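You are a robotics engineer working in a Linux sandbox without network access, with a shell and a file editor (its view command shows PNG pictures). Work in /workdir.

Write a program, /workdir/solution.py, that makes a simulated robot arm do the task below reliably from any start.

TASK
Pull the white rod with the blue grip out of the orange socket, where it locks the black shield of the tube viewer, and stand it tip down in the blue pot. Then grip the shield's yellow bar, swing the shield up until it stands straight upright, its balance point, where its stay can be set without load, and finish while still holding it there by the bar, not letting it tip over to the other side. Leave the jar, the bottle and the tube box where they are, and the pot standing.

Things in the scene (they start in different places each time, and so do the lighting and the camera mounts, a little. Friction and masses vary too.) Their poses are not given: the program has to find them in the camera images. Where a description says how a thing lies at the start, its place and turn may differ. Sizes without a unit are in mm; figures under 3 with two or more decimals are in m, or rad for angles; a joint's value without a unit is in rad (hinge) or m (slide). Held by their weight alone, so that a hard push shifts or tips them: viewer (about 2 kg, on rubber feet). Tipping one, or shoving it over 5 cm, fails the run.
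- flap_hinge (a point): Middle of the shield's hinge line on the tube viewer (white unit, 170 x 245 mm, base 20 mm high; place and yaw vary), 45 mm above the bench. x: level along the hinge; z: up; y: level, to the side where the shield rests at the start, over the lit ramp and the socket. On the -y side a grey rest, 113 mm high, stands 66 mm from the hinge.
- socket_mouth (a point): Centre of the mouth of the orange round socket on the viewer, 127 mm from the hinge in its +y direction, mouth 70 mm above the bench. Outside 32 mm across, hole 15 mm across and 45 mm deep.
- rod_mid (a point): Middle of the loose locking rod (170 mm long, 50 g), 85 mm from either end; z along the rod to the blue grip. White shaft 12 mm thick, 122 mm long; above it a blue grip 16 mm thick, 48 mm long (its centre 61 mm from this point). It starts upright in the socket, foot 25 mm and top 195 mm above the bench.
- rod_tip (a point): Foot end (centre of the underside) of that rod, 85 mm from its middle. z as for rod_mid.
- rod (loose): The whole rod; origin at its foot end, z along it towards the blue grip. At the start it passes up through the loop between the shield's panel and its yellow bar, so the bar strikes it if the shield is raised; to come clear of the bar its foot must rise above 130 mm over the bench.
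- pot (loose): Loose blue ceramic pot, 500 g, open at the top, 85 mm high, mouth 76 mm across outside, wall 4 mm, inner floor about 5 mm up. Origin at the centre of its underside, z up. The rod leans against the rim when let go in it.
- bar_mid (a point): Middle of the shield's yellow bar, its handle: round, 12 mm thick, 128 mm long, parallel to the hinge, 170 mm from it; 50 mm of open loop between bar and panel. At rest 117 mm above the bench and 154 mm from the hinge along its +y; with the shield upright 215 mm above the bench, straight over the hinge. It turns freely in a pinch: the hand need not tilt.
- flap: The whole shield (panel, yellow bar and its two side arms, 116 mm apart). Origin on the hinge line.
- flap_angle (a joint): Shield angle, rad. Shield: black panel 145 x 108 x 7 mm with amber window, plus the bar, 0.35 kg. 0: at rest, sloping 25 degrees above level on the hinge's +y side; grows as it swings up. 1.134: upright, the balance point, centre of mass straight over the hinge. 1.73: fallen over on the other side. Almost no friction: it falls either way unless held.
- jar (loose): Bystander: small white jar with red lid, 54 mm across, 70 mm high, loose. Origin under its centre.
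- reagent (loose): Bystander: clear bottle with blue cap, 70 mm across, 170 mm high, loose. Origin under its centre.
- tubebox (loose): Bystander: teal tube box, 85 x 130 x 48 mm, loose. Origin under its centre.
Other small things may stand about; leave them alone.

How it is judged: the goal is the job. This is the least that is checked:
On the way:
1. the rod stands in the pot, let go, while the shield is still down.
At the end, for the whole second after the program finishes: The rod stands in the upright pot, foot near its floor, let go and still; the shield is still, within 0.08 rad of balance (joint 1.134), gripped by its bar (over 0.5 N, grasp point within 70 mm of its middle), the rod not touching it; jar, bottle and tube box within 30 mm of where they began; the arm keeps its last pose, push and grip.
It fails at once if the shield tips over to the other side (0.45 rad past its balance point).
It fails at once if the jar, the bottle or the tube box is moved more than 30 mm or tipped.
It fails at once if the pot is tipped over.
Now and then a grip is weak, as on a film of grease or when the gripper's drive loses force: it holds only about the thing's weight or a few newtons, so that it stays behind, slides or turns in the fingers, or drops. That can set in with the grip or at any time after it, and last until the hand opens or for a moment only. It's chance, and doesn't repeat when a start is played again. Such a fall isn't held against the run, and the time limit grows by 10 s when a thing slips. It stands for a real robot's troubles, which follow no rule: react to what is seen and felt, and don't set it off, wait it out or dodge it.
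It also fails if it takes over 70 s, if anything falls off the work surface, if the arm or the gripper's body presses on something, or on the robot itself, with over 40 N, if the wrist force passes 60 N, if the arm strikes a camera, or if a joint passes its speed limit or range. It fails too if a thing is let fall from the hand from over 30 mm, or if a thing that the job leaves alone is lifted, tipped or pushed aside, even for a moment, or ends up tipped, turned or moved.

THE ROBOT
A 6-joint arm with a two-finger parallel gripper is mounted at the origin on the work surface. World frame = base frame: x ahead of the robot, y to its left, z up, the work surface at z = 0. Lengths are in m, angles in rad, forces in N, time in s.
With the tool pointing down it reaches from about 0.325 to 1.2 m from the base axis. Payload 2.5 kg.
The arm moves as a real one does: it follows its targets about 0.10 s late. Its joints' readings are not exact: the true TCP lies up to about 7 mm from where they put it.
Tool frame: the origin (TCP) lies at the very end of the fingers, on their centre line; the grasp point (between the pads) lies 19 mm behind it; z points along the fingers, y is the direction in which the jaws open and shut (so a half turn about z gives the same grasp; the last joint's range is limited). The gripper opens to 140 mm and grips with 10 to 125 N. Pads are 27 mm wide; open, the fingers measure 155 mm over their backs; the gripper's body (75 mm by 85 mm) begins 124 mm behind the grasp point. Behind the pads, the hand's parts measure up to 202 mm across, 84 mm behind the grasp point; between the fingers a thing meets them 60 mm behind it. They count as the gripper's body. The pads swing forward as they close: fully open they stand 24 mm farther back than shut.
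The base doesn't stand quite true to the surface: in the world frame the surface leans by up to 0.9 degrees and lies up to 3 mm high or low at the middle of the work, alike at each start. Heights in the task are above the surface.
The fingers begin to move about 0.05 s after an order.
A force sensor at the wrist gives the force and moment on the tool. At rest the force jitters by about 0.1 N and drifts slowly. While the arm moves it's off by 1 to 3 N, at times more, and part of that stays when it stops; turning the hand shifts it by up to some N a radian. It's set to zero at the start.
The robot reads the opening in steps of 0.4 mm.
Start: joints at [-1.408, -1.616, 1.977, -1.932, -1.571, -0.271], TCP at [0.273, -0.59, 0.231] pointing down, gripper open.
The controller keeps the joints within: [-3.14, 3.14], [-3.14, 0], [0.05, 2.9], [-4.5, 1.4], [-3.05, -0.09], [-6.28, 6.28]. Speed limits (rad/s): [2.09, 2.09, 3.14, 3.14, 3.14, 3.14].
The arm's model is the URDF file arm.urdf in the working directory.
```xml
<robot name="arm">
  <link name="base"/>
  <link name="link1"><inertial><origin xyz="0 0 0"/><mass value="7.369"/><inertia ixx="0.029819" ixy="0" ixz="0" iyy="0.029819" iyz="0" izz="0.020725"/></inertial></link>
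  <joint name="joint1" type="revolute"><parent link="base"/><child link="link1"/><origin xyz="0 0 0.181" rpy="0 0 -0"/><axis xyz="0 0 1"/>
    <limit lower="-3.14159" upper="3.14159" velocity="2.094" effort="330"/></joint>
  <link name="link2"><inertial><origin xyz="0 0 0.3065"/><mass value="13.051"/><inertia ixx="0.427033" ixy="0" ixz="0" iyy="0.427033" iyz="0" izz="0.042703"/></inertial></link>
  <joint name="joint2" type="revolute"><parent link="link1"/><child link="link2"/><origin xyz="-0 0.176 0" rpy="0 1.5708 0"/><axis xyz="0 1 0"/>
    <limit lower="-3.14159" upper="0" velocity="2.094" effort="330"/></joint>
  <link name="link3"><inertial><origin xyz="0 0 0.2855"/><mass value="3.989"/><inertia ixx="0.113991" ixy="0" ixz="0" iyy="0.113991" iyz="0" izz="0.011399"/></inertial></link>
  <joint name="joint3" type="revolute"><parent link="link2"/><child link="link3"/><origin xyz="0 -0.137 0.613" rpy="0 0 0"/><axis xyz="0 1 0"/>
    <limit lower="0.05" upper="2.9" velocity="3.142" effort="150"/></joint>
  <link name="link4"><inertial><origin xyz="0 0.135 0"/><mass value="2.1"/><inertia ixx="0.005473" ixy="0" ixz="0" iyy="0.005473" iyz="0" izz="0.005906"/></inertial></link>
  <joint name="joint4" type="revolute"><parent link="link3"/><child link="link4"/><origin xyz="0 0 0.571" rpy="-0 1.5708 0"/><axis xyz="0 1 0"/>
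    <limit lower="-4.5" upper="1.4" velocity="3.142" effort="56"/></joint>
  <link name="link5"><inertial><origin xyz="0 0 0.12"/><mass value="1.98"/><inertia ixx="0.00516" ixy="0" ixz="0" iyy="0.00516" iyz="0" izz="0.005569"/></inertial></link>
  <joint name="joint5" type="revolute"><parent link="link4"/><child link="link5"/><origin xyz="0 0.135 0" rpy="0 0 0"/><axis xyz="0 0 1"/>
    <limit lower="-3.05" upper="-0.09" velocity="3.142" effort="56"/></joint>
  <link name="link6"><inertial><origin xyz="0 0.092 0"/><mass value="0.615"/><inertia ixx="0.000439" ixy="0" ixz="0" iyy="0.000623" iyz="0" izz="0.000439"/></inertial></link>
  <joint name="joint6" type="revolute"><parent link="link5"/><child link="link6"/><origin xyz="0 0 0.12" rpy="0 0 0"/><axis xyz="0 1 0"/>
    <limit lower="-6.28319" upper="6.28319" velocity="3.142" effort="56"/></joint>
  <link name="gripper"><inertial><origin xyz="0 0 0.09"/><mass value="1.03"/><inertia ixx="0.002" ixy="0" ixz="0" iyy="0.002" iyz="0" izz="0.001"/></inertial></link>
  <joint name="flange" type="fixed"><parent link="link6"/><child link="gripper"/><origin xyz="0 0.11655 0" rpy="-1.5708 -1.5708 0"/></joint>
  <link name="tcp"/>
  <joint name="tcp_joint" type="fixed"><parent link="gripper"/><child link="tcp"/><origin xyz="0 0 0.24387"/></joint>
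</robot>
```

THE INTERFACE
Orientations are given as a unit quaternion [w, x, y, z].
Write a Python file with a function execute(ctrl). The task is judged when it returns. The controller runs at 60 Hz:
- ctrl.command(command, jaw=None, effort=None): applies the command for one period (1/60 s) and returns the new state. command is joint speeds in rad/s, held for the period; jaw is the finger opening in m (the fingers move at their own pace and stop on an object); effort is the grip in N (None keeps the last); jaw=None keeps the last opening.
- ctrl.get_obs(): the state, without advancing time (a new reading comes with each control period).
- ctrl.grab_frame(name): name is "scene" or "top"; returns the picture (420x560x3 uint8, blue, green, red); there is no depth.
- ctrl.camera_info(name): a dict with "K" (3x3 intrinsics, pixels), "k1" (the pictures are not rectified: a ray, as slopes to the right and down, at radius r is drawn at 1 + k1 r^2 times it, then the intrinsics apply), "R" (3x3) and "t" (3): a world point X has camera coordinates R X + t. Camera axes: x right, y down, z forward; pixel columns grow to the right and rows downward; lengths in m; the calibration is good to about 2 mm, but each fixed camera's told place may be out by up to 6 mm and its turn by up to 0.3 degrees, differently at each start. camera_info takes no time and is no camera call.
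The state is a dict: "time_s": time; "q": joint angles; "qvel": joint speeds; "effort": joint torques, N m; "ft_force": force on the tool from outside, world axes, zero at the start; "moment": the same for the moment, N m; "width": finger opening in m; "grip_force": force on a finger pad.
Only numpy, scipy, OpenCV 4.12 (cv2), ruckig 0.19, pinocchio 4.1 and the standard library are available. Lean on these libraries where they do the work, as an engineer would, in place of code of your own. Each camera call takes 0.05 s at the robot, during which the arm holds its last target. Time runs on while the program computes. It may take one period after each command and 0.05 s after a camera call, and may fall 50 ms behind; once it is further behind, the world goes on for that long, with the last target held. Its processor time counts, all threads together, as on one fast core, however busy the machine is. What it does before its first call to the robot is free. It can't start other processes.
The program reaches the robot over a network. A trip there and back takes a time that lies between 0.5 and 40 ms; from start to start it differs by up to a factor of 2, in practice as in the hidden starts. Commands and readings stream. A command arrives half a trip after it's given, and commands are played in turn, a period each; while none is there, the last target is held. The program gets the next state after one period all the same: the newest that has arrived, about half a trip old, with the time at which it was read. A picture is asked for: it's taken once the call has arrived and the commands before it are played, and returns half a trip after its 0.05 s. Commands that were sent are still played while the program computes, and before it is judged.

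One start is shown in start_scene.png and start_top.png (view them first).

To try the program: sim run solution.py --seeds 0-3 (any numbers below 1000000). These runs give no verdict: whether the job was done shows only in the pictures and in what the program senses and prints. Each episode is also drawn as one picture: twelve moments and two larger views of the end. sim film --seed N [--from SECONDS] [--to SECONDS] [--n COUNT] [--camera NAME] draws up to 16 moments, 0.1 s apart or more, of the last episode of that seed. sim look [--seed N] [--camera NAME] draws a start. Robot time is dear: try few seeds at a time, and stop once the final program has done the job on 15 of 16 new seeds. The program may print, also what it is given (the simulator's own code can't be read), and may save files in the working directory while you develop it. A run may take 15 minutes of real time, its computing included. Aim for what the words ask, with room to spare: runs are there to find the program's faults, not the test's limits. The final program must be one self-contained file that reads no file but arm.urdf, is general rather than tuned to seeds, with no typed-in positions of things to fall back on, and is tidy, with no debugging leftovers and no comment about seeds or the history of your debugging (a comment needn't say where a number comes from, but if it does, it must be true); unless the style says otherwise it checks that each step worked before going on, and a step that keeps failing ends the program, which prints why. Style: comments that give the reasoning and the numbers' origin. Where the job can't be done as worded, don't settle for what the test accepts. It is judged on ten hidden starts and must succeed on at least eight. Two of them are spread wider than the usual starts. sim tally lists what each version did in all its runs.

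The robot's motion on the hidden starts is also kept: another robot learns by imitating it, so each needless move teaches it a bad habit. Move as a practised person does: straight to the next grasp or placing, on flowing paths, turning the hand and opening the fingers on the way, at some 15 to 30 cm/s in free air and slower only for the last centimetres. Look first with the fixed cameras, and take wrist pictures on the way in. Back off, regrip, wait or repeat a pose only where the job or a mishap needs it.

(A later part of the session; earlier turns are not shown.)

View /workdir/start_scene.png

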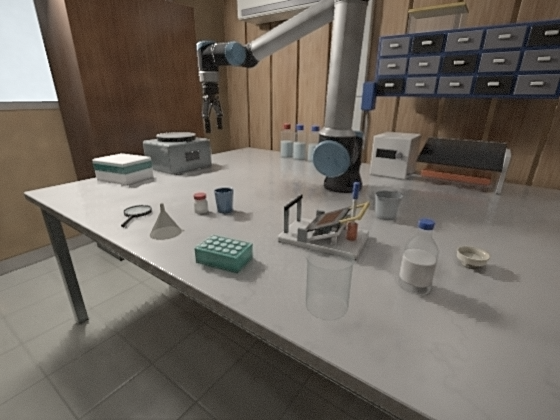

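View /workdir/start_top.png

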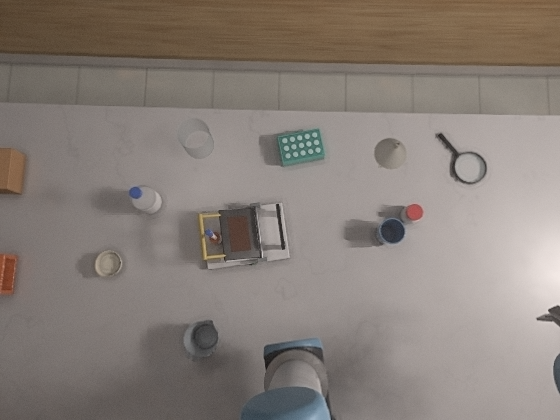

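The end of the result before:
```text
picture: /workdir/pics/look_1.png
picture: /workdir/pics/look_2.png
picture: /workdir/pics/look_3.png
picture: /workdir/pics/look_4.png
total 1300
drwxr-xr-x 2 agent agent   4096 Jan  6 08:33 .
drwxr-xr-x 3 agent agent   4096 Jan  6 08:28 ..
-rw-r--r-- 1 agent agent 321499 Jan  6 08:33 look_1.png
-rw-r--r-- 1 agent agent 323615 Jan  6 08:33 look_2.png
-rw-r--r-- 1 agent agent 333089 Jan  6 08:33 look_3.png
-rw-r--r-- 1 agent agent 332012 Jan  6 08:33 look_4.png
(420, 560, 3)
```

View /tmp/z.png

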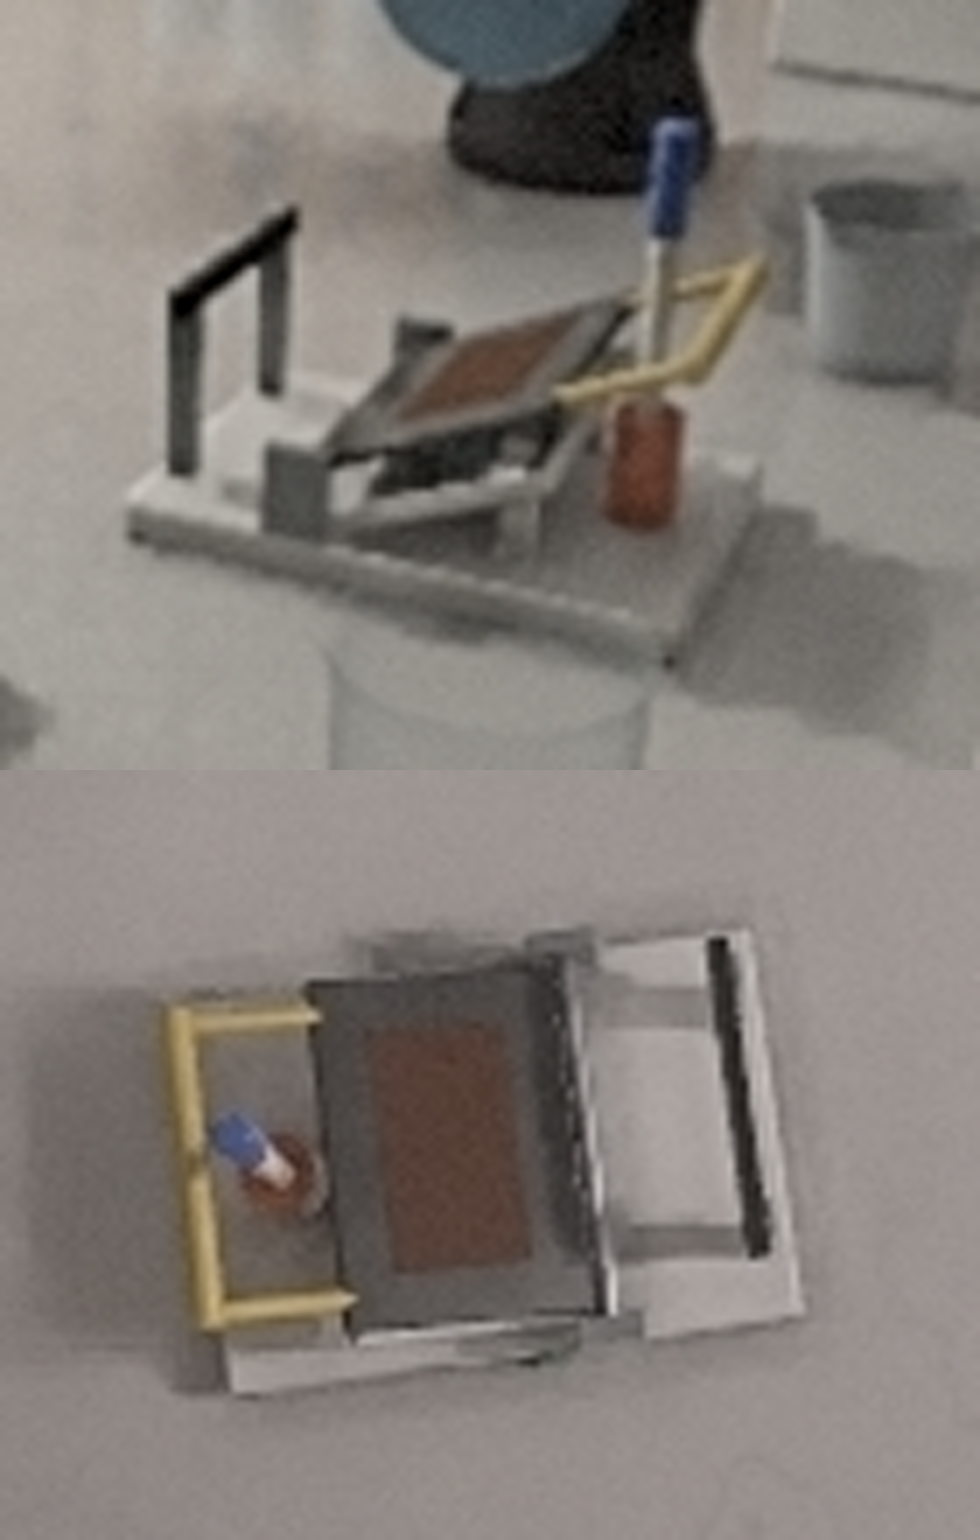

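```bash
cd /workdir; time (for s in 0 1 2 3; do sim look --seed $s --camera top; done); python3 -c "
import cv2
im=[cv2.imread(f'pics/look_{i}.png') for i in range(1,9)]
print([i.shape for i in im])
cv2.imwrite('/tmp/z.png',cv2.vconcat([cv2.hconcat([im[i],im[i+4]]) for i in range(4)]))"
```

View /tmp/z.png

```text
picture: /workdir/pics/look_5.png
picture: /workdir/pics/look_6.png
picture: /workdir/pics/look_7.png
picture: /workdir/pics/look_8.png
[(420, 560, 3), (420, 560, 3), (420, 560, 3), (420, 560, 3), (420, 560, 3), (420, 560, 3), (420, 560, 3), (420, 560, 3)]

real	0m2.774s
user	0m0.091s
sys	0m0.020s
```

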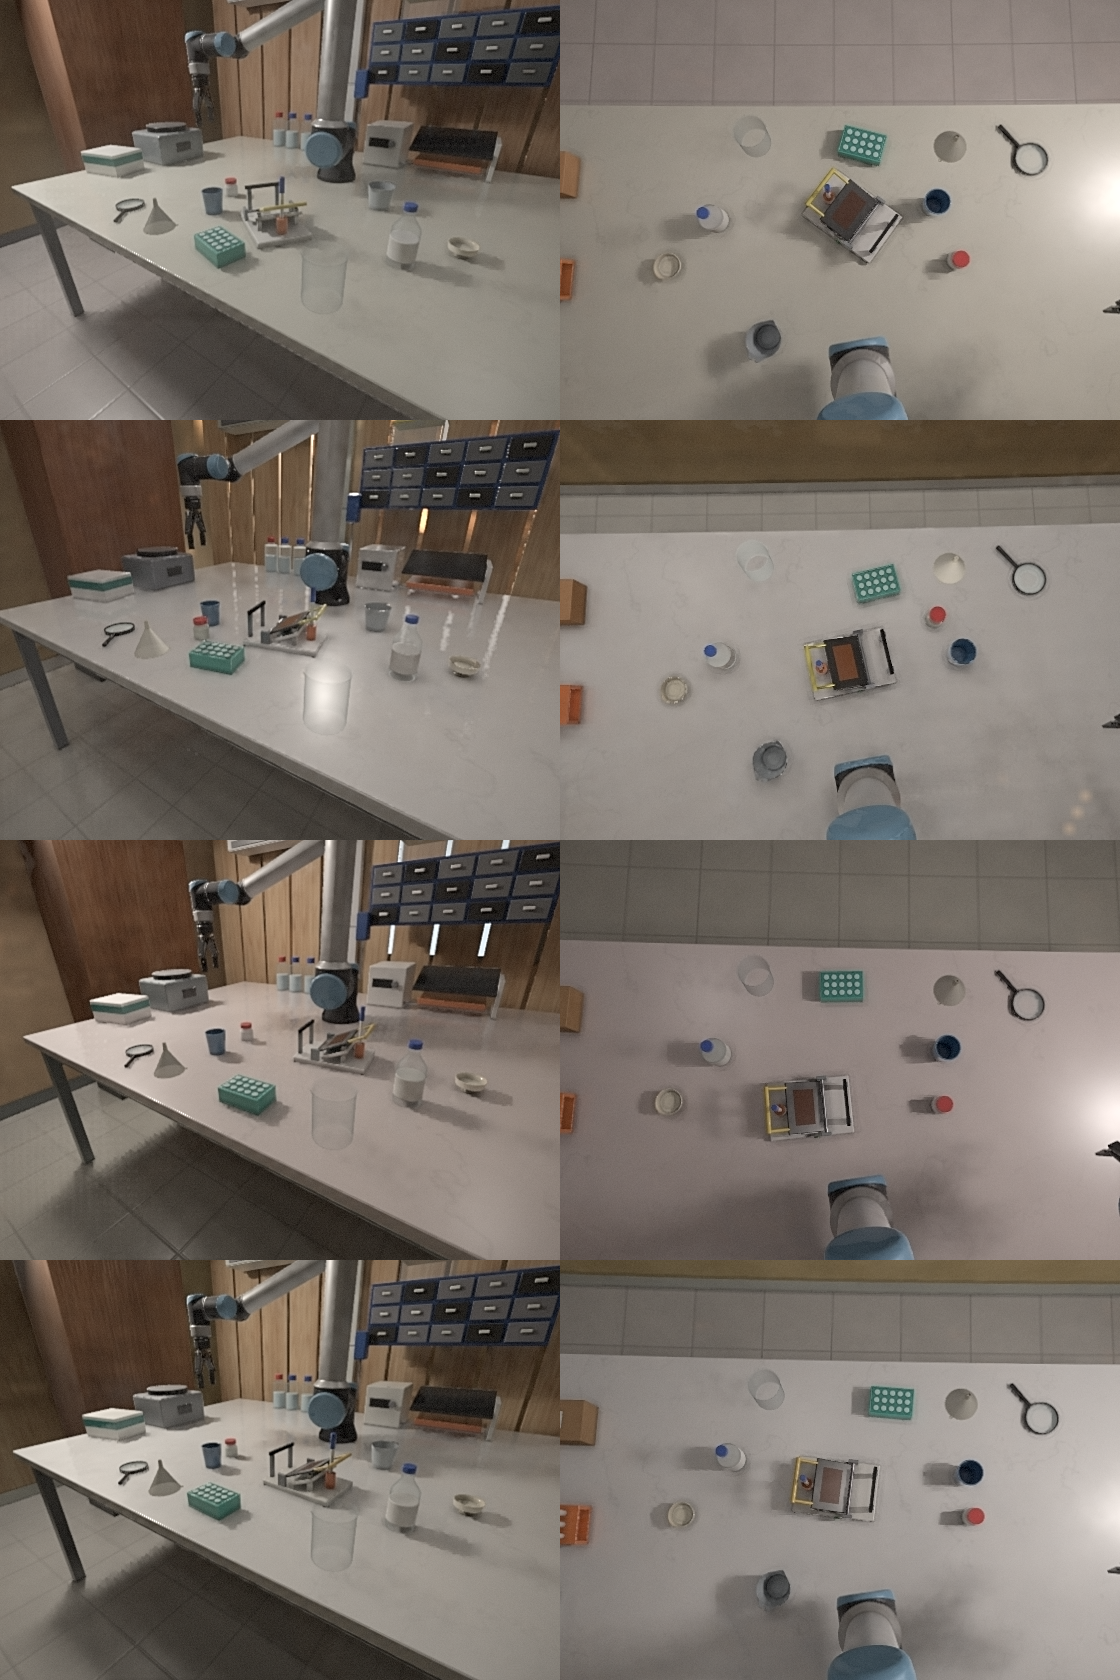

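```bash
cd /workdir; mkdir -p data; cat > cap.py <<'E'
import numpy as np, pickle, time, os
def execute(ctrl):
    d={}
    for n in ("scene","top"):
        d[n]=[ctrl.grab_frame(n) for _ in range(3)]
        d[n+"_info"]={k:np.array(v) for k,v in ctrl.camera_info(n).items()}
    d["obs"]=dict(ctrl.get_obs())
    fn="/workdir/data/cap_%d.pkl"%time.time_ns()
    pickle.dump(d,open(fn,"wb"))
    print(fn, d["obs"]); 
    for n in ("scene","top"):
        i=d[n+"_info"]; print(n,i["K"],i["k1"],-i["R"].T@i["t"],i["R"])
E
time sim run cap.py --seeds 0-1; ls data pics
```

```text
seed 0: ran (1.63 s)
  peaks (forces smoothed over 0.04 s; joint_speed as a share of its limit): {'wrist_N': 0.04, 'joint_speed': 0.0}
  printed:
    /workdir/data/cap_1799224406609206948.pkl {'time_s': 0.3333, 'q': array([-1.40800351, -1.61630078,  1.97740012, -1.93189645, -1.57080255,
           -0.27100211]), 'qvel': array([ 1.88749941e-03, -2.67705300e-03, -3.23123098e-03,  1.79338922e-05,
            4.01608468e-04, -3.03849764e-03]), 'effort': array([ 5.74834579e-01, -4.16751322e+01, -4.42679333e+01, -4.18682944e+00,
           -1.86678413e-02,  1.46237806e-03]), 'ft_force': array([-0.02529551,  0.10334386, -0.11584364]), 'moment': array([-0.00124707, -0.00998663,  0.00143109]), 'grip_force': 0.0, 'width': 0.140118}
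    scene [[291.0034289    0.         281.2079946 ]
     [  0.         291.0034289  205.88610541]
     [  0.           0.           1.        ]] -0.005520300005179949 [1.29268806 0.54405041 0.44055982] [[-0.55340583  0.8329003  -0.0043683 ]
     [ 0.32857358  0.2134896  -0.92003347]
     [-0.76536357 -0.5105872  -0.39181542]]
    top [[496.85876459   0.         285.62794554]
     [  0.         496.85876459 208.43942656]
     [  0.           0.           1.        ]] 0.04900353529341432 [0.38595358 0.09172549 1.47079324] [[-0.00731485 -0.99984006  0.01631988]
     [-0.98660542  0.00455646 -0.1630613 ]
     [ 0.16296086 -0.01729405 -0.98648095]]
seed 1: ran (1.65 s)
  peaks (forces smoothed over 0.04 s; joint_speed as a share of its limit): {'wrist_N': 0.04, 'joint_speed': 0.0}
  printed:
    /workdir/data/cap_1799224406671507481.pkl {'time_s': 0.35, 'q': array([-1.40800397, -1.61630488,  1.9774013 , -1.93190047, -1.57079678,
           -0.27099992]), 'qvel': array([-7.47447962e-04,  3.28014455e-04, -4.94705853e-03,  4.50037016e-05,
           -2.34973120e-03, -9.59128356e-04]), 'effort': array([ 5.77028526e-01, -4.16597303e+01, -4.42592630e+01, -4.21250212e+00,
           -1.71238440e-02,  5.61168185e-03]), 'ft_force': array([-0.03789606,  0.07953863,  0.11951751]), 'moment': array([-0.00085061, -0.00431949,  0.00597684]), 'grip_force': 0.0, 'width': 0.140118}
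    scene [[291.0034289    0.         281.2079946 ]
     [  0.         291.0034289  205.88610541]
     [  0.           0.           1.        ]] -0.005520300005179949 [1.29550019 0.52205453 0.4025173 ] [[-0.5254349   0.8508175  -0.00526726]
     [ 0.31543967  0.18904742 -0.92992413]
     [-0.79019996 -0.49027609 -0.3677137 ]]
    top [[496.85876459   0.         285.62794554]
     [  0.         496.85876459 208.43942656]
     [  0.           0.           1.        ]] 0.04900353529341432 [0.36843729 0.10261758 1.49168055] [[-0.01990785 -0.99974932  0.01024587]
     [-0.98528127  0.01787748 -0.17000357]
     [ 0.16977778 -0.01347947 -0.98539018]]
2 run
data:
cap_1799224406609206948.pkl
cap_1799224406671507481.pkl

pics:
look_1.png
look_2.png
look_3.png
look_4.png
look_5.png
look_6.png
look_7.png
look_8.png

real	0m2.440s
user	0m0.028s
sys	0m0.000s
```

```bash
cd /workdir; sed -i '/^    print(fn/,$d' cap.py; sim run cap.py --seeds 2-23 | grep -c ran; i=0; for f in $(ls data/cap_*.pkl | sort); do mv $f data/s$(printf %02d $i).pkl; i=$((i+1)); done; python3 -c "
import cv2,pickle,numpy as np
D=[pickle.load(open(f'data/s{i:02d}.pkl','rb')) for i in range(24)]
t=[d['top'][0][90:370,100:480] for d in D]
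cv2.imwrite('/tmp/z.png',cv2.vconcat([cv2.hconcat(t[4*i:4*i+4]) for i in range(6)]))
t=[d['scene'][0][110:320,120:500] for d in D]
cv2.imwrite('/tmp/z2.png',cv2.vconcat([cv2.hconcat(t[4*i:4*i+4]) for i in range(6)]))
d=D[0]
print(np.std(d['top'][0].astype(float)-d['top'][1])/2**.5,np.std(d['scene'][0].astype(float)-d['scene'][1])/2**.5)
"
```

View /tmp/z.png

View /tmp/z2.png

```text
22
1.6231410524631775 2.3490810941746245
```

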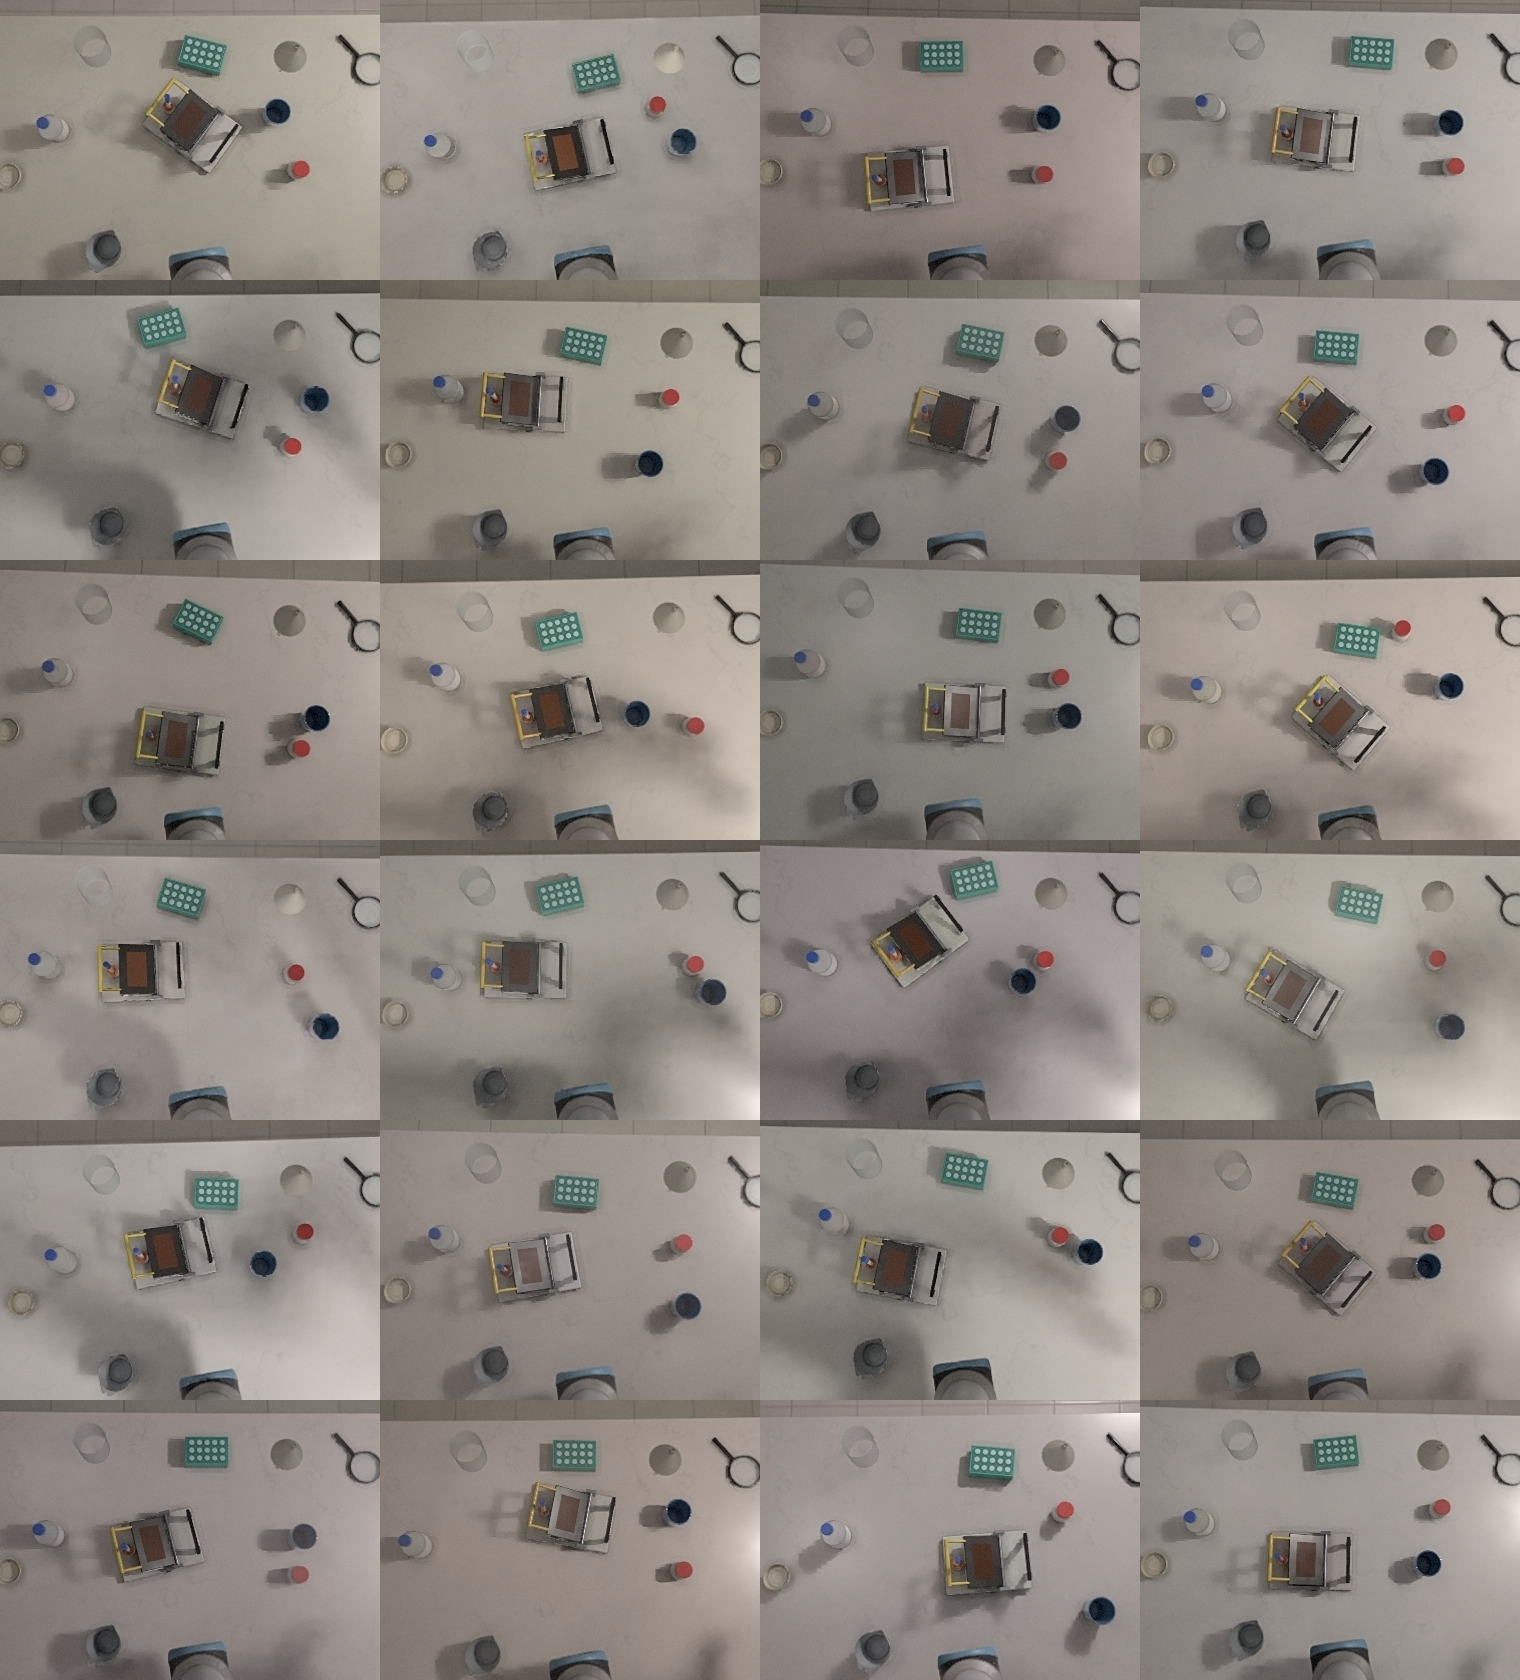

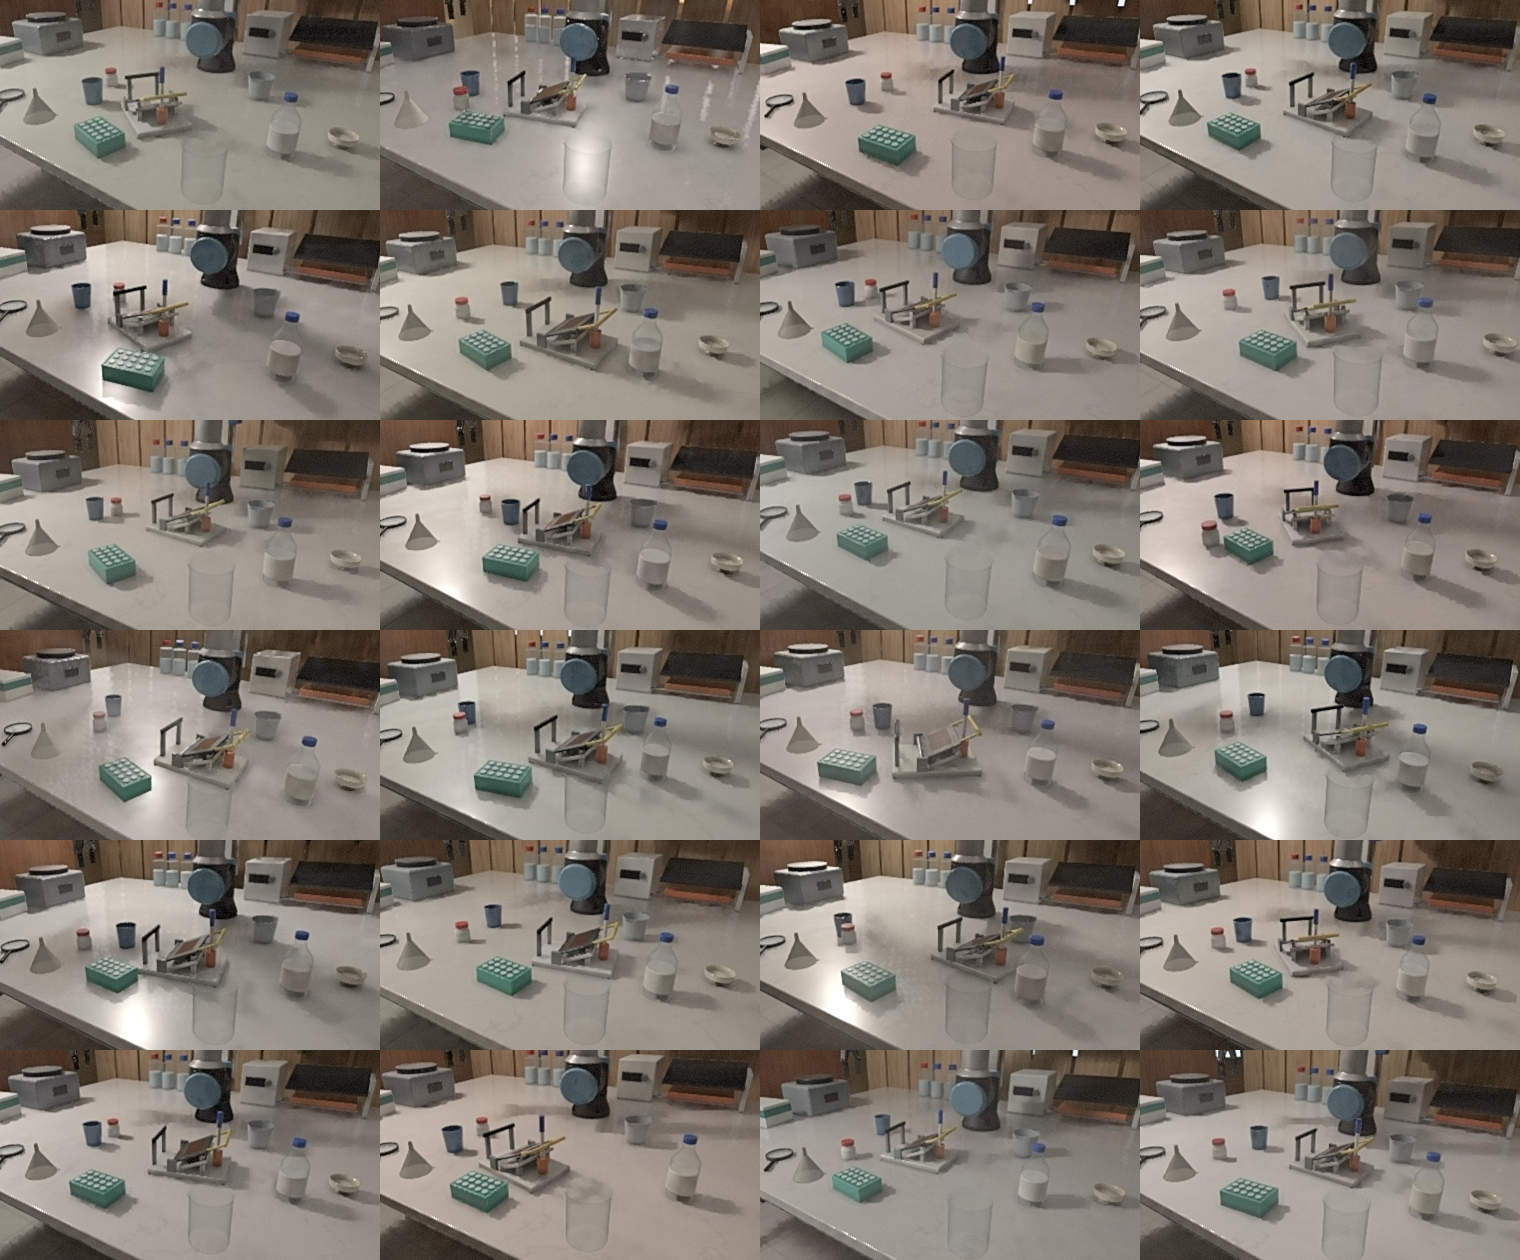

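```bash
cd /workdir; cat > /tmp/c.py <<'E'
import cv2,pickle,numpy as np
D=[pickle.load(open(f'data/s{i:02d}.pkl','rb')) for i in range(24)]
def chroma(im):
    f=im.astype(np.float32)
    g=np.median(f[150:330:3,130:450:3].reshape(-1,3),0)
    f=f/g
    b,gr,r=cv2.split(f)
    s=(b+gr+r)/3+0.15
    return (np.minimum(r,gr)-b)/s,(b-np.maximum(r,gr))/s,(b-r)/s
rows=[]
for i in (1,6,8,15,17,20,18,12):
  row=[]
  for cam,sl in (('top',np.s_[130:330,130:460]),('scene',np.s_[130:330,130:460])):
    im=D[i][cam][0]
    y,b,b2=chroma(im)
    v=np.dstack([np.clip(b2*400,0,255),np.clip(y*400,0,255),np.clip(b*400,0,255)]).astype(np.uint8)
    row+= [im[sl],v[sl]]
  rows.append(cv2.hconcat(row))
cv2.imwrite('/tmp/z.png',cv2.vconcat(rows))
E
python3 /tmp/c.py
```

View /tmp/z.png

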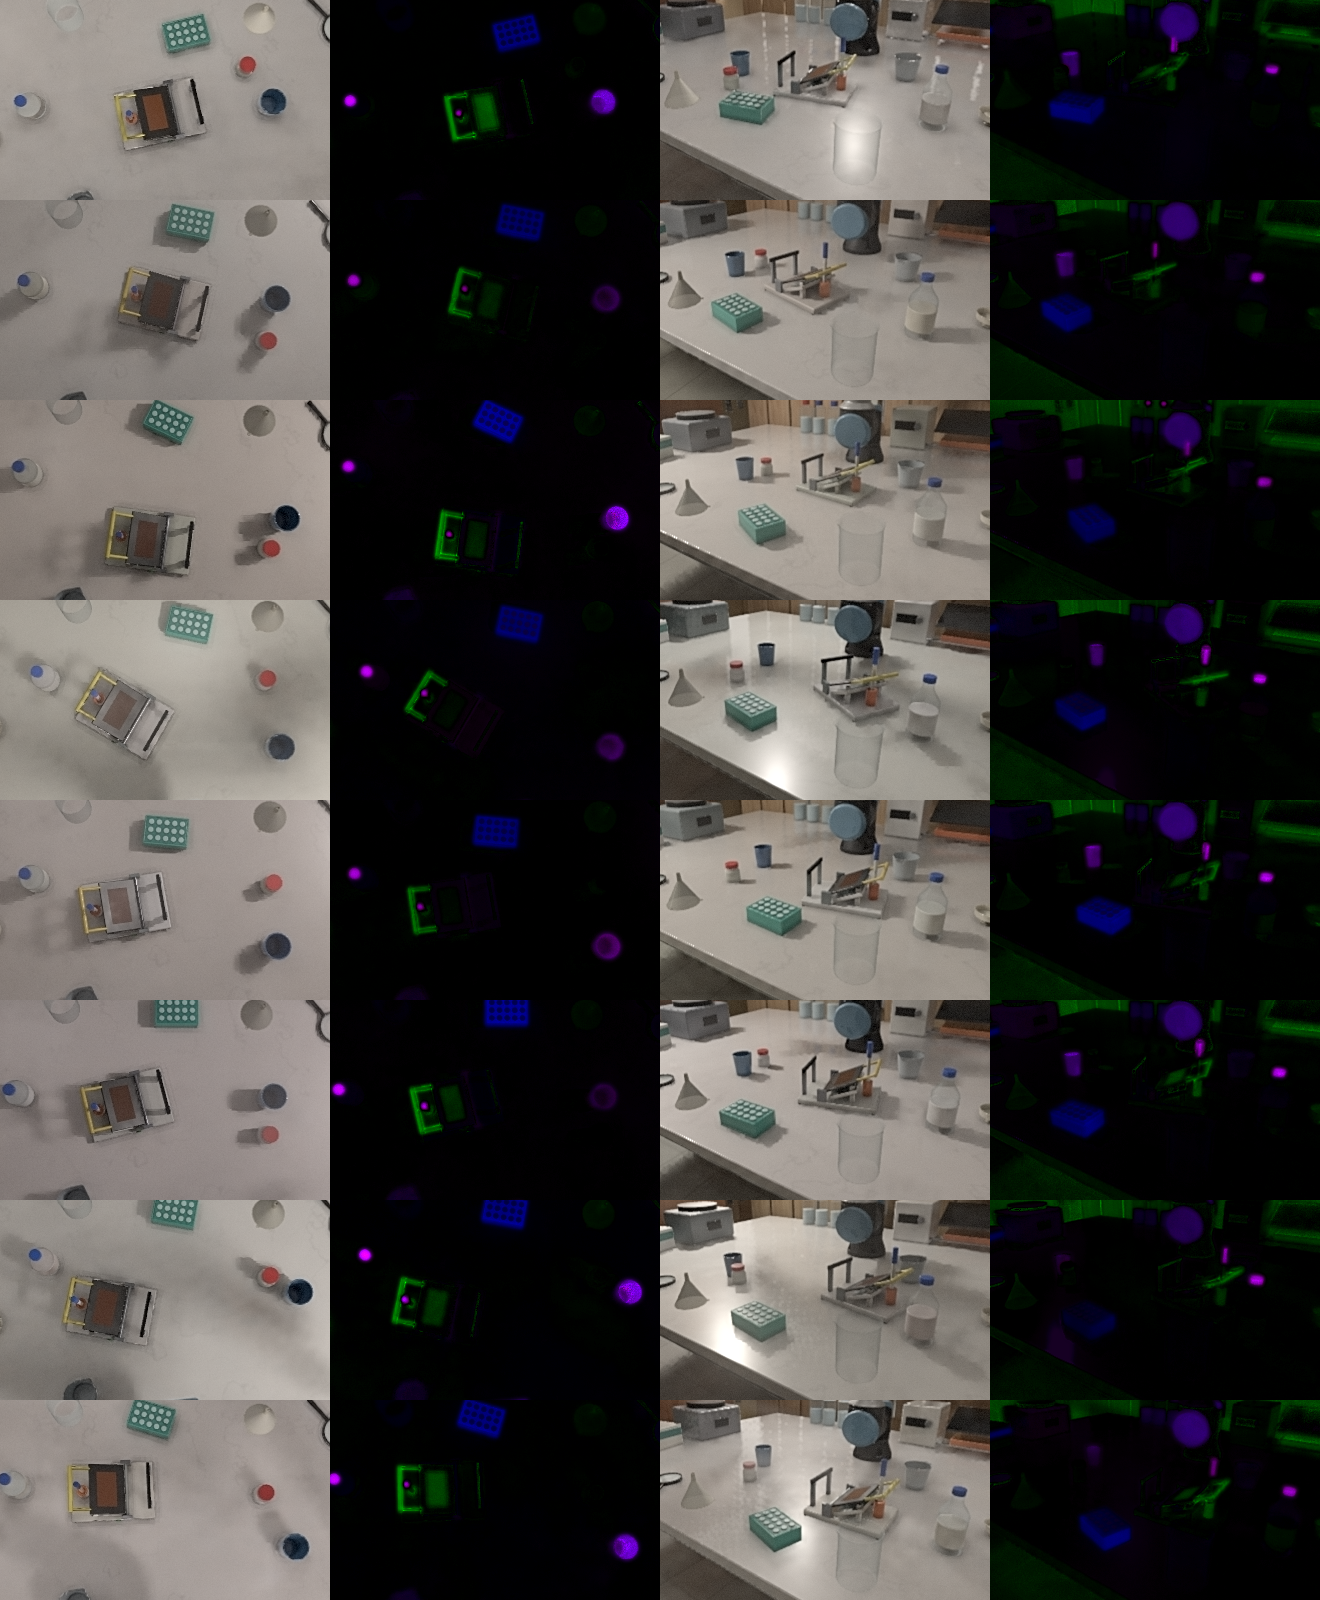

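```bash
cd /workdir; cat > per.py <<'E'
import cv2, numpy as np
from scipy.optimize import least_squares, minimize
from scipy.ndimage import map_coordinates
class View:
    def __init__(s,im,info):
        s.K,s.k1,s.R,s.t=np.array(info["K"]),float(info["k1"]),np.array(info["R"]),np.array(info["t"])
        s.eye=-s.R.T@s.t
        f=im.astype(np.float32); f/=np.median(f[150:330:4,130:450:4].reshape(-1,3),axis=0)
        b,g,r=cv2.split(f); s.grey=(b+g+r)/3
        s.yellow=np.clip(np.minimum(2*g-b-r,r-b),0,None)
        s.blue=np.minimum(b+r-2*g,b-r)/(s.grey+.15)
        s.bluish=(b-np.maximum(r,g))/(s.grey+.15)
    def project(s,X):
        c=np.asarray(X)@s.R.T+s.t; n=c[...,:2]/c[...,2:]
        n=n*(1+s.k1*(n**2).sum(-1,keepdims=True))
        return n*np.diag(s.K)[:2]+s.K[:2,2]
    def ray(s,uv):
        d=(np.asarray(uv,float)-s.K[:2,2])/np.diag(s.K)[:2]; n=d
        for _ in range(4): n=d/(1+s.k1*(n**2).sum(-1,keepdims=True))
        return np.concatenate([n,np.ones_like(n[...,:1])],-1)@s.R
    def at(s,uv,z):
        d=s.ray(uv); return s.eye+d*((z-s.eye[2])/d[...,2:])
    def sample(s,ch,X):
        uv=s.project(X); return map_coordinates(ch,[uv[...,1],uv[...,0]],order=1,mode="nearest")
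def Rz(a): return np.array([[np.cos(a),-np.sin(a),0],[np.sin(a),np.cos(a),0],[0,0,1]])
def sh(x,r): return np.array([x,r*np.cos(.4363),.045+r*np.sin(.4363)])
U=np.vstack([np.linspace(sh(-.06,.17),sh(.06,.17),40)]+[np.linspace(sh(x,.125),sh(x,.162),13) for x in(-.058,.058)])
REST=np.linspace([-.055,-.066,.113],[.055,-.066,.113],30)
def viewer(v):
    Y=cv2.GaussianBlur(v.yellow,(0,0),1.2)
    n,lab,st,ce=cv2.connectedComponentsWithStats((Y>.1).astype(np.uint8))
    best=(-1,None)
    for i in range(1,n):
        if not 120<st[i,4]<1500: continue
        c=v.at(ce[i],.112)
        for a in np.arange(-np.pi,np.pi,.08):
            o=c-Rz(a)@U.mean(0); o[2]=0
            sc=v.sample(Y,U@Rz(a).T+o).mean()
            if sc>best[0]: best=(sc,[o[0],o[1],a])
    def fit(cost,p0):
        return minimize(cost,p0,method="Nelder-Mead",options=dict(initial_simplex=np.vstack([p0,p0+np.diag([.003,.003,.02])]),xatol=1e-4,fatol=1e-5))
    r=fit(lambda p:-v.sample(Y,U@Rz(p[2]).T+[p[0],p[1],0]).mean(),np.array(best[1]))
    G=cv2.GaussianBlur(v.grey,(0,0),1.2)
    r2=fit(lambda p:v.sample(G,REST@Rz(p[2]).T+[p[0],p[1],0]).mean(),r.x)
    return r.x,-r.fun,r2.x
def blob(v,X,rad):
    u,w=np.round(v.project(X)).astype(int)
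    P=v.blue[w-rad:w+rad+1,u-rad:u+rad+1]; m=P.max()
    n,lab,st,ce=cv2.connectedComponentsWithStats((P>.45*m).astype(np.uint8))
    i=1+np.argmax(st[1:,4]); return ce[i]+[u-rad,w-rad],m,st[i,2:]
if __name__=="__main__":
    import pickle,time
    np.set_printoptions(precision=1,suppress=True,linewidth=200)
    out=[]
    for i in range(24):
        d=pickle.load(open(f'data/s{i:02d}.pkl','rb'))
        t=time.time()
        T=View(d['top'][0],d['top_info']);S=View(d['scene'][0],d['scene_info'])
        p,sc,p2=viewer(T)
        g=Rz(p[2])@[0,.127,.171]+[p[0],p[1],0]
        uv,m,st=blob(T,g,8); gt=T.at(uv,.171)
        us,m2,st2=blob(S,gt,14)
        e=(us-S.project(gt))*np.linalg.norm(gt-S.eye)/291*1000
        print(i,p[:2]*1000,'yaw %.1f %.2f sc %.2f'%(np.degrees(p[2]),np.degrees(p2[2]-p[2]),sc),'rest',Rz(p[2]).T[:2,:2]@(p2-p)[:2]*1000,'rod-model',Rz(p[2]).T@(gt-g)*1000,'%.2f %.2f'%(m,m2),st,st2,'scene err',e,'%.2f'%(time.time()-t))
        out.append(e)
    print(np.mean(out,0),np.std(out,0))
E
python3 per.py
```

```text
0 [581.4  14.7] yaw -36.3 -0.24 sc 0.21 rest [-4.2  1.8] rod-model [-0.6  0.8  0. ] 0.35 0.19 [ 5  7 28] [ 6 16 73] scene err [ 0.8 -8.7] 0.02
1 [527.3  32.8] yaw 11.3 0.27 sc 0.23 rest [-1.3  2.9] rod-model [2.2 1.2 0. ] 0.27 0.24 [ 6  6 26] [ 7 14 74] scene err [-9.5  8.5] 0.02
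2 [456.9 129.1] yaw 6.5 -0.11 sc 0.22 rest [-1.8  3.1] rod-model [0.1 2.8 0. ] 0.34 0.32 [ 6  6 30] [ 7 13 47] scene err [1.1 6.1] 0.01
3 [541.4  78.9] yaw -5.3 0.08 sc 0.13 rest [-2.   2.7] rod-model [1.5 1.8 0. ] 0.25 0.32 [ 5  6 28] [ 6 17 49] scene err [ 5.4 -0.2] 0.02
4 [599.8 -19.2] yaw -19.6 0.05 sc 0.20 rest [2.2 3. ] rod-model [0.8 0.9 0. ] 0.32 0.35 [ 6  7 33] [ 4 14 38] scene err [-2.1 -1.2] 0.02
5 [614.3 165.1] yaw -1.5 -1.03 sc 0.15 rest [-2.9  3.2] rod-model [ 0.7 -0.3  0. ] 0.25 0.23 [ 7  8 45] [ 5 19 73] scene err [ 1.6 -6.2] 0.01
6 [547.4  -2.8] yaw -12.7 0.44 sc 0.15 rest [-5.7  3.1] rod-model [2.  2.3 0. ] 0.26 0.25 [ 5  6 24] [ 5 15 58] scene err [-0.7  0.7] 0.02
7 [522.3  53.8] yaw -37.5 -0.22 sc 0.20 rest [-4.2  3.1] rod-model [-0.2  2.4  0. ] 0.29 0.27 [ 5  6 25] [ 5 16 65] scene err [ 4.4 -2.5] 0.02
8 [434.9  28.4] yaw -6.4 0.13 sc 0.25 rest [-1.9  3.8] rod-model [0.2 2.7 0. ] 0.29 0.19 [ 6  5 23] [ 7 13 60] scene err [1.7 6. ] 0.01
9 [544.8  63.7] yaw 11.6 0.51 sc 0.15 rest [-4.2  2.9] rod-model [1.8 1.8 0. ] 0.32 0.27 [ 6  6 30] [ 8 15 84] scene err [4.6 2.7] 0.02
10 [501.2 -34.5] yaw -0.8 1.24 sc 0.21 rest [-1.6  2.8] rod-model [1.7 1.2 0. ] 0.29 0.18 [ 6  6 30] [ 5 14 55] scene err [4.4 2.1] 0.01
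11 [462.1  15.7] yaw -40.9 0.06 sc 0.26 rest [-4.8  2.6] rod-model [0.3 0.4 0. ] 0.28 0.46 [ 6  6 30] [ 3 12 33] scene err [-4.2  1. ] 0.01
12 [587.9 156.5] yaw 3.5 -0.69 sc 0.25 rest [0.4 2.5] rod-model [2.  1.8 0. ] 0.27 0.19 [ 6  5 23] [ 7 18 93] scene err [-1.2  2.9] 0.02
13 [589.4 160. ] yaw -1.1 0.61 sc 0.16 rest [-5.   2.9] rod-model [0.8 0.5 0. ] 0.26 0.24 [ 7  7 37] [ 7 19 87] scene err [ 3.2 -4.3] 0.02
14 [679.3 117.7] yaw 38.3 0.21 sc 0.23 rest [0.4 3.5] rod-model [3.9 0.6 0. ] 0.26 0.15 [ 7  7 36] [ 8 18 84] scene err [-4.7 -3.6] 0.02
15 [480.8 148.2] yaw -29.2 -0.04 sc 0.20 rest [-2.4  2.1] rod-model [0.6 0.2 0. ] 0.29 0.33 [ 7  7 33] [ 10  18 103] scene err [-3.2  0.7] 0.02
16 [600.4  89.5] yaw 11.1 0.39 sc 0.22 rest [-2.8  3. ] rod-model [1.5 1.2 0. ] 0.33 0.28 [ 7  6 34] [ 9 18 90] scene err [8.1 3.1] 0.01
17 [533.5 144.9] yaw 11.2 -0.36 sc 0.18 rest [-2.6  3.5] rod-model [0.7 1.5 0. ] 0.24 0.31 [ 7  6 34] [ 8 15 74] scene err [-11.7   0.8] 0.02
18 [498.3 180.1] yaw -8.9 -0.13 sc 0.21 rest [-0.   2.9] rod-model [-0.4 -1.   0. ] 0.29 0.27 [ 7  8 37] [ 5 15 58] scene err [3.  8.7] 0.01
Traceback (most recent call last):
  File "/workdir/per.py", line 59, in <module>
    p,sc,p2=viewer(T)
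            ~~~~~~^^^
  File "/workdir/per.py", line 42, in viewer
    r=fit(lambda p:-v.sample(Y,U@Rz(p[2]).T+[p[0],p[1],0]).mean(),np.array(best[1]))
  File "/workdir/per.py", line 41, in fit
    return minimize(cost,p0,method="Nelder-Mead",options=dict(initial_simplex=np.vstack([p0,p0+np.diag([.003,.003,.02])]),xatol=1e-4,fatol=1e-5))
                                                                                            ~~^~~~~~~~~~~~~~~~~~~~~~~~~
TypeError: unsupported operand type(s) for +: 'NoneType' and 'float'
```

```bash
cd /workdir; sed -i 's/np.minimum(2\*g-b-r,r-b)/np.minimum(g-b-.5*np.abs(r-g),r-b)/; s/(Y>.1)/(Y>.12)/' per.py; python3 per.py | cut -c1-150
cat > exp1.py <<'E'
import sys; sys.path.insert(0,'/workdir')
import numpy as np, pinocchio as pin, pickle, time
from per import *
M=pin.buildModelFromUrdf('/workdir/arm.urdf'); Dt=M.createData(); F=M.getFrameId('tcp')
def fk(q):
    pin.framesForwardKinematics(M,Dt,q); return Dt.oMf[F].translation.copy(),Dt.oMf[F].rotation.copy()
def execute(ctrl):
    L=[];P={}
    def snap(k):
        P[k]=(ctrl.grab_frame('scene'),ctrl.grab_frame('top'),dict(ctrl.get_obs()))
    snap('start')
    T=View(P['start'][1],ctrl.camera_info('top')); p,_,_=viewer(T)
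    g=Rz(p[2])@[0,.127,.171]+[p[0],p[1],0]; g=T.at(blob(T,g,8)[0],.171)
    q=ctrl.get_obs()['q'].copy(); p0,R0=fk(q); print(R0,p,g)
    Rg=Rz(p[2])@np.diag([-1,1,-1.])
    if Rg[:,1]@R0[:,1]<0: Rg=Rg@np.diag([-1,-1,1.])
    def step(pt,R,jaw=None,eff=None):
        nonlocal q
        qn=q.copy()
        for _ in range(2):
            a,b=fk(qn); J=pin.computeFrameJacobian(M,Dt,qn,F,pin.LOCAL_WORLD_ALIGNED)
            qn+=np.linalg.solve(J,np.r_[pt-a,pin.log3(R@b.T)])
        o=ctrl.command((qn-q)*60,jaw,eff); q=qn
        L.append(dict(o,cmd=pt.copy(),tcp=fk(o['q'])[0],jaw=jaw)); return o
    def go(pt,R,T,jaw=None):
        a,b=fk(q); w=pin.log3(R@b.T); n=int(T*60)
        for i in range(1,n+1):
            s=i/n; s=s**3*(10-15*s+6*s*s); step(a+s*(pt-a),pin.exp3(s*w)@b,jaw,20)
        for i in range(12): step(pt,R,jaw)
    go(g+[0,-.3,.07],Rg,1.8,.05); snap('mid')
    go(g+[0,0,.05],Rg,1.6); snap('hover')
    go(g+[0,0,-.02],Rg,.8); snap('down')
    for i in range(90): step(g+[0,0,-.02],Rg,max(0,.05-i*.04/60))
    snap('closed')
    go(g+[0,0,.13],Rg,2.); snap('up')
    pickle.dump(dict(L=L,P=P,p=p,g=g,Rg=Rg,scene=ctrl.camera_info('scene'),top=ctrl.camera_info('top')),open('/workdir/data/e_%d.pkl'%time.time_ns(),'wb'))
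E
sim run exp1.py --seeds 0-1; ls data | grep e_
```

```text
0 [581.4  14.7] yaw -36.3 -0.19 sc 0.23 rest [-5.3  1.8] rod-model [-0.5  0.8  0. ] 0.35 0.19 [ 5  7 28] [ 6 16 73] scene err [ 0.8 -8.7] 0.02
1 [527.6  32.7] yaw 11.4 0.17 sc 0.24 rest [-1.5  2.9] rod-model [2.2 1.3 0. ] 0.27 0.24 [ 6  6 26] [ 7 14 74] scene err [-9.5  8.5] 0.02
2 [457.2 129.5] yaw 6.6 -0.21 sc 0.24 rest [-2.2  2.7] rod-model [0.  2.4 0. ] 0.34 0.32 [ 6  6 30] [ 7 13 47] scene err [1.1 6.1] 0.02
3 [541.5  78.9] yaw -5.3 0.06 sc 0.17 rest [-2.1  2.6] rod-model [1.5 1.7 0. ] 0.25 0.32 [ 5  6 28] [ 6 17 49] scene err [ 5.4 -0.2] 0.02
4 [600.9 -19.6] yaw -19.1 -0.51 sc 0.24 rest [2. 3.] rod-model [0.7 0.9 0. ] 0.32 0.35 [ 6  7 33] [ 4 14 38] scene err [-2.1 -1.2] 0.01
5 [614.2 165.2] yaw -1.5 -0.99 sc 0.18 rest [-2.8  3.1] rod-model [ 0.7 -0.4  0. ] 0.25 0.23 [ 7  8 45] [ 5 19 73] scene err [ 1.6 -6.2] 0.02
6 [547.2  -2.9] yaw -12.7 0.45 sc 0.18 rest [-5.5  3.1] rod-model [2.2 2.4 0. ] 0.26 0.25 [ 5  6 24] [ 5 15 58] scene err [-0.7  0.7] 0.02
7 [522.4  54. ] yaw -37.4 -0.15 sc 0.23 rest [-0.7  2.9] rod-model [-0.1  2.3  0. ] 0.29 0.27 [ 5  6 25] [ 5 16 65] scene err [ 4.4 -2.5] 0.02
8 [435.   28.8] yaw -6.3 0.06 sc 0.26 rest [-2.   3.5] rod-model [0.3 2.3 0. ] 0.29 0.19 [ 6  5 23] [ 7 13 60] scene err [1.7 6. ] 0.01
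9 [545.   63.8] yaw 11.7 -0.03 sc 0.19 rest [-1.4  2.9] rod-model [1.6 1.7 0. ] 0.32 0.27 [ 6  6 30] [ 8 15 84] scene err [4.6 2.7] 0.02
10 [501.3 -34.5] yaw -0.7 1.13 sc 0.23 rest [-0.7  2.9] rod-model [1.9 1.2 0. ] 0.29 0.18 [ 6  6 30] [ 5 14 55] scene err [4.4 2.1] 0.02
11 [462.1  15.9] yaw -41.0 0.13 sc 0.26 rest [-4.7  2.4] rod-model [0.2 0.3 0. ] 0.28 0.46 [ 6  6 30] [ 3 12 33] scene err [-4.2  1. ] 0.02
12 [587.8 156.5] yaw 3.5 -0.67 sc 0.27 rest [0.4 2.5] rod-model [2.1 1.8 0. ] 0.27 0.19 [ 6  5 23] [ 7 18 93] scene err [-1.2  2.9] 0.02
13 [589.4 160.1] yaw -1.1 0.62 sc 0.19 rest [-2.   2.8] rod-model [0.8 0.4 0. ] 0.26 0.24 [ 7  7 37] [ 7 19 87] scene err [ 3.2 -4.3] 0.02
14 [679.6 117.9] yaw 38.3 0.14 sc 0.27 rest [0.  3.6] rod-model [3.6 0.6 0. ] 0.26 0.15 [ 7  7 36] [ 8 18 84] scene err [-4.7 -3.6] 0.02
15 [480.8 148.2] yaw -29.2 0.03 sc 0.21 rest [-2.2  2. ] rod-model [0.6 0.2 0. ] 0.29 0.33 [ 7  7 33] [ 10  18 103] scene err [-3.2  0.7] 0.02
16 [600.4  89.5] yaw 11.1 0.39 sc 0.24 rest [-2.8  3. ] rod-model [1.5 1.2 0. ] 0.33 0.28 [ 7  6 34] [ 9 18 90] scene err [8.1 3.1] 0.02
17 [533.2 145.1] yaw 11.1 -0.26 sc 0.20 rest [-2.4  3.3] rod-model [0.7 1.2 0. ] 0.24 0.31 [ 7  6 34] [ 8 15 74] scene err [-11.7   0.8] 0.02
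18 [498.1 180.2] yaw -9.0 -0.04 sc 0.23 rest [0.5 2.8] rod-model [-0.4 -1.2  0. ] 0.29 0.27 [ 7  8 37] [ 5 15 58] scene err [3.  8.7] 0.02
19 [520.9  33.3] yaw -39.5 -0.38 sc 0.15 rest [-2.4  2.9] rod-model [0.7 1.5 0. ] 0.28 0.30 [ 7  7 34] [ 5 14 54] scene err [-0.2 -2.7] 0.02
20 [545.  99.] yaw 14.4 -0.22 sc 0.22 rest [-1.5  3.1] rod-model [1.4 2.1 0. ] 0.33 0.29 [ 7  7 34] [10 18 98] scene err [ 2.2 -5.3] 0.01
21 [635.6   4.7] yaw -11.2 -0.26 sc 0.16 rest [-7.2  2.8] rod-model [2.  1.6 0. ] 0.17 0.34 [ 5  7 30] [ 4 15 43] scene err [-1.8 -7.1] 0.02
22 [492.9 -70.8] yaw 3.8 0.13 sc 0.23 rest [-2.2  3.1] rod-model [1.2 0.4 0. ] 0.29 0.20 [ 7  6 30] [ 4 13 49] scene err [ 7.  -0.8] 0.02
23 [478.   72.4] yaw -0.2 -0.84 sc 0.20 rest [-3.3  3.2] rod-model [1.6 2.3 0. ] 0.30 0.27 [ 6  6 31] [ 9 14 74] scene err [ 7.4 -0.3] 0.02
[0.7 0. ] [4.9 4.5]
seed 0: ran (10.49 s)
  peaks (forces smoothed over 0.04 s; joint_speed as a share of its limit): {'wrist_N': 1.61, 'joint_speed': 0.47}
  printed:
    [[ 4.20314978e-01 -9.07378267e-01 -1.01578992e-05]
     [-9.07378267e-01 -4.20314978e-01 -1.17980750e-06]
     [-3.19898549e-06  9.71294771e-06 -1.00000000e+00]] [ 0.58162403  0.01461065 -0.62957416] [0.65643213 0.11755071 0.171     ]
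seed 1: ran (10.54 s)
  peaks (forces smoothed over 0.04 s; joint_speed as a share of its limit): {'wrist_N': 8.34, 'joint_speed': 0.43}
  printed:
    [[ 4.20320279e-01 -9.07375811e-01 -4.07490439e-08]
     [-9.07375811e-01 -4.20320279e-01  2.69617666e-06]
     [-2.46357314e-06 -1.09628303e-06 -1.00000000e+00]] [0.52793243 0.03269717 0.20150876] [0.50485114 0.15904401 0.171     ]
seed 0 drawn, picture: /workdir/pics/film_26_0.png
seed 1 drawn, picture: /workdir/pics/film_26_1.png
2 run
e_1799224584891316629.pkl
e_1799224585959128330.pkl
```

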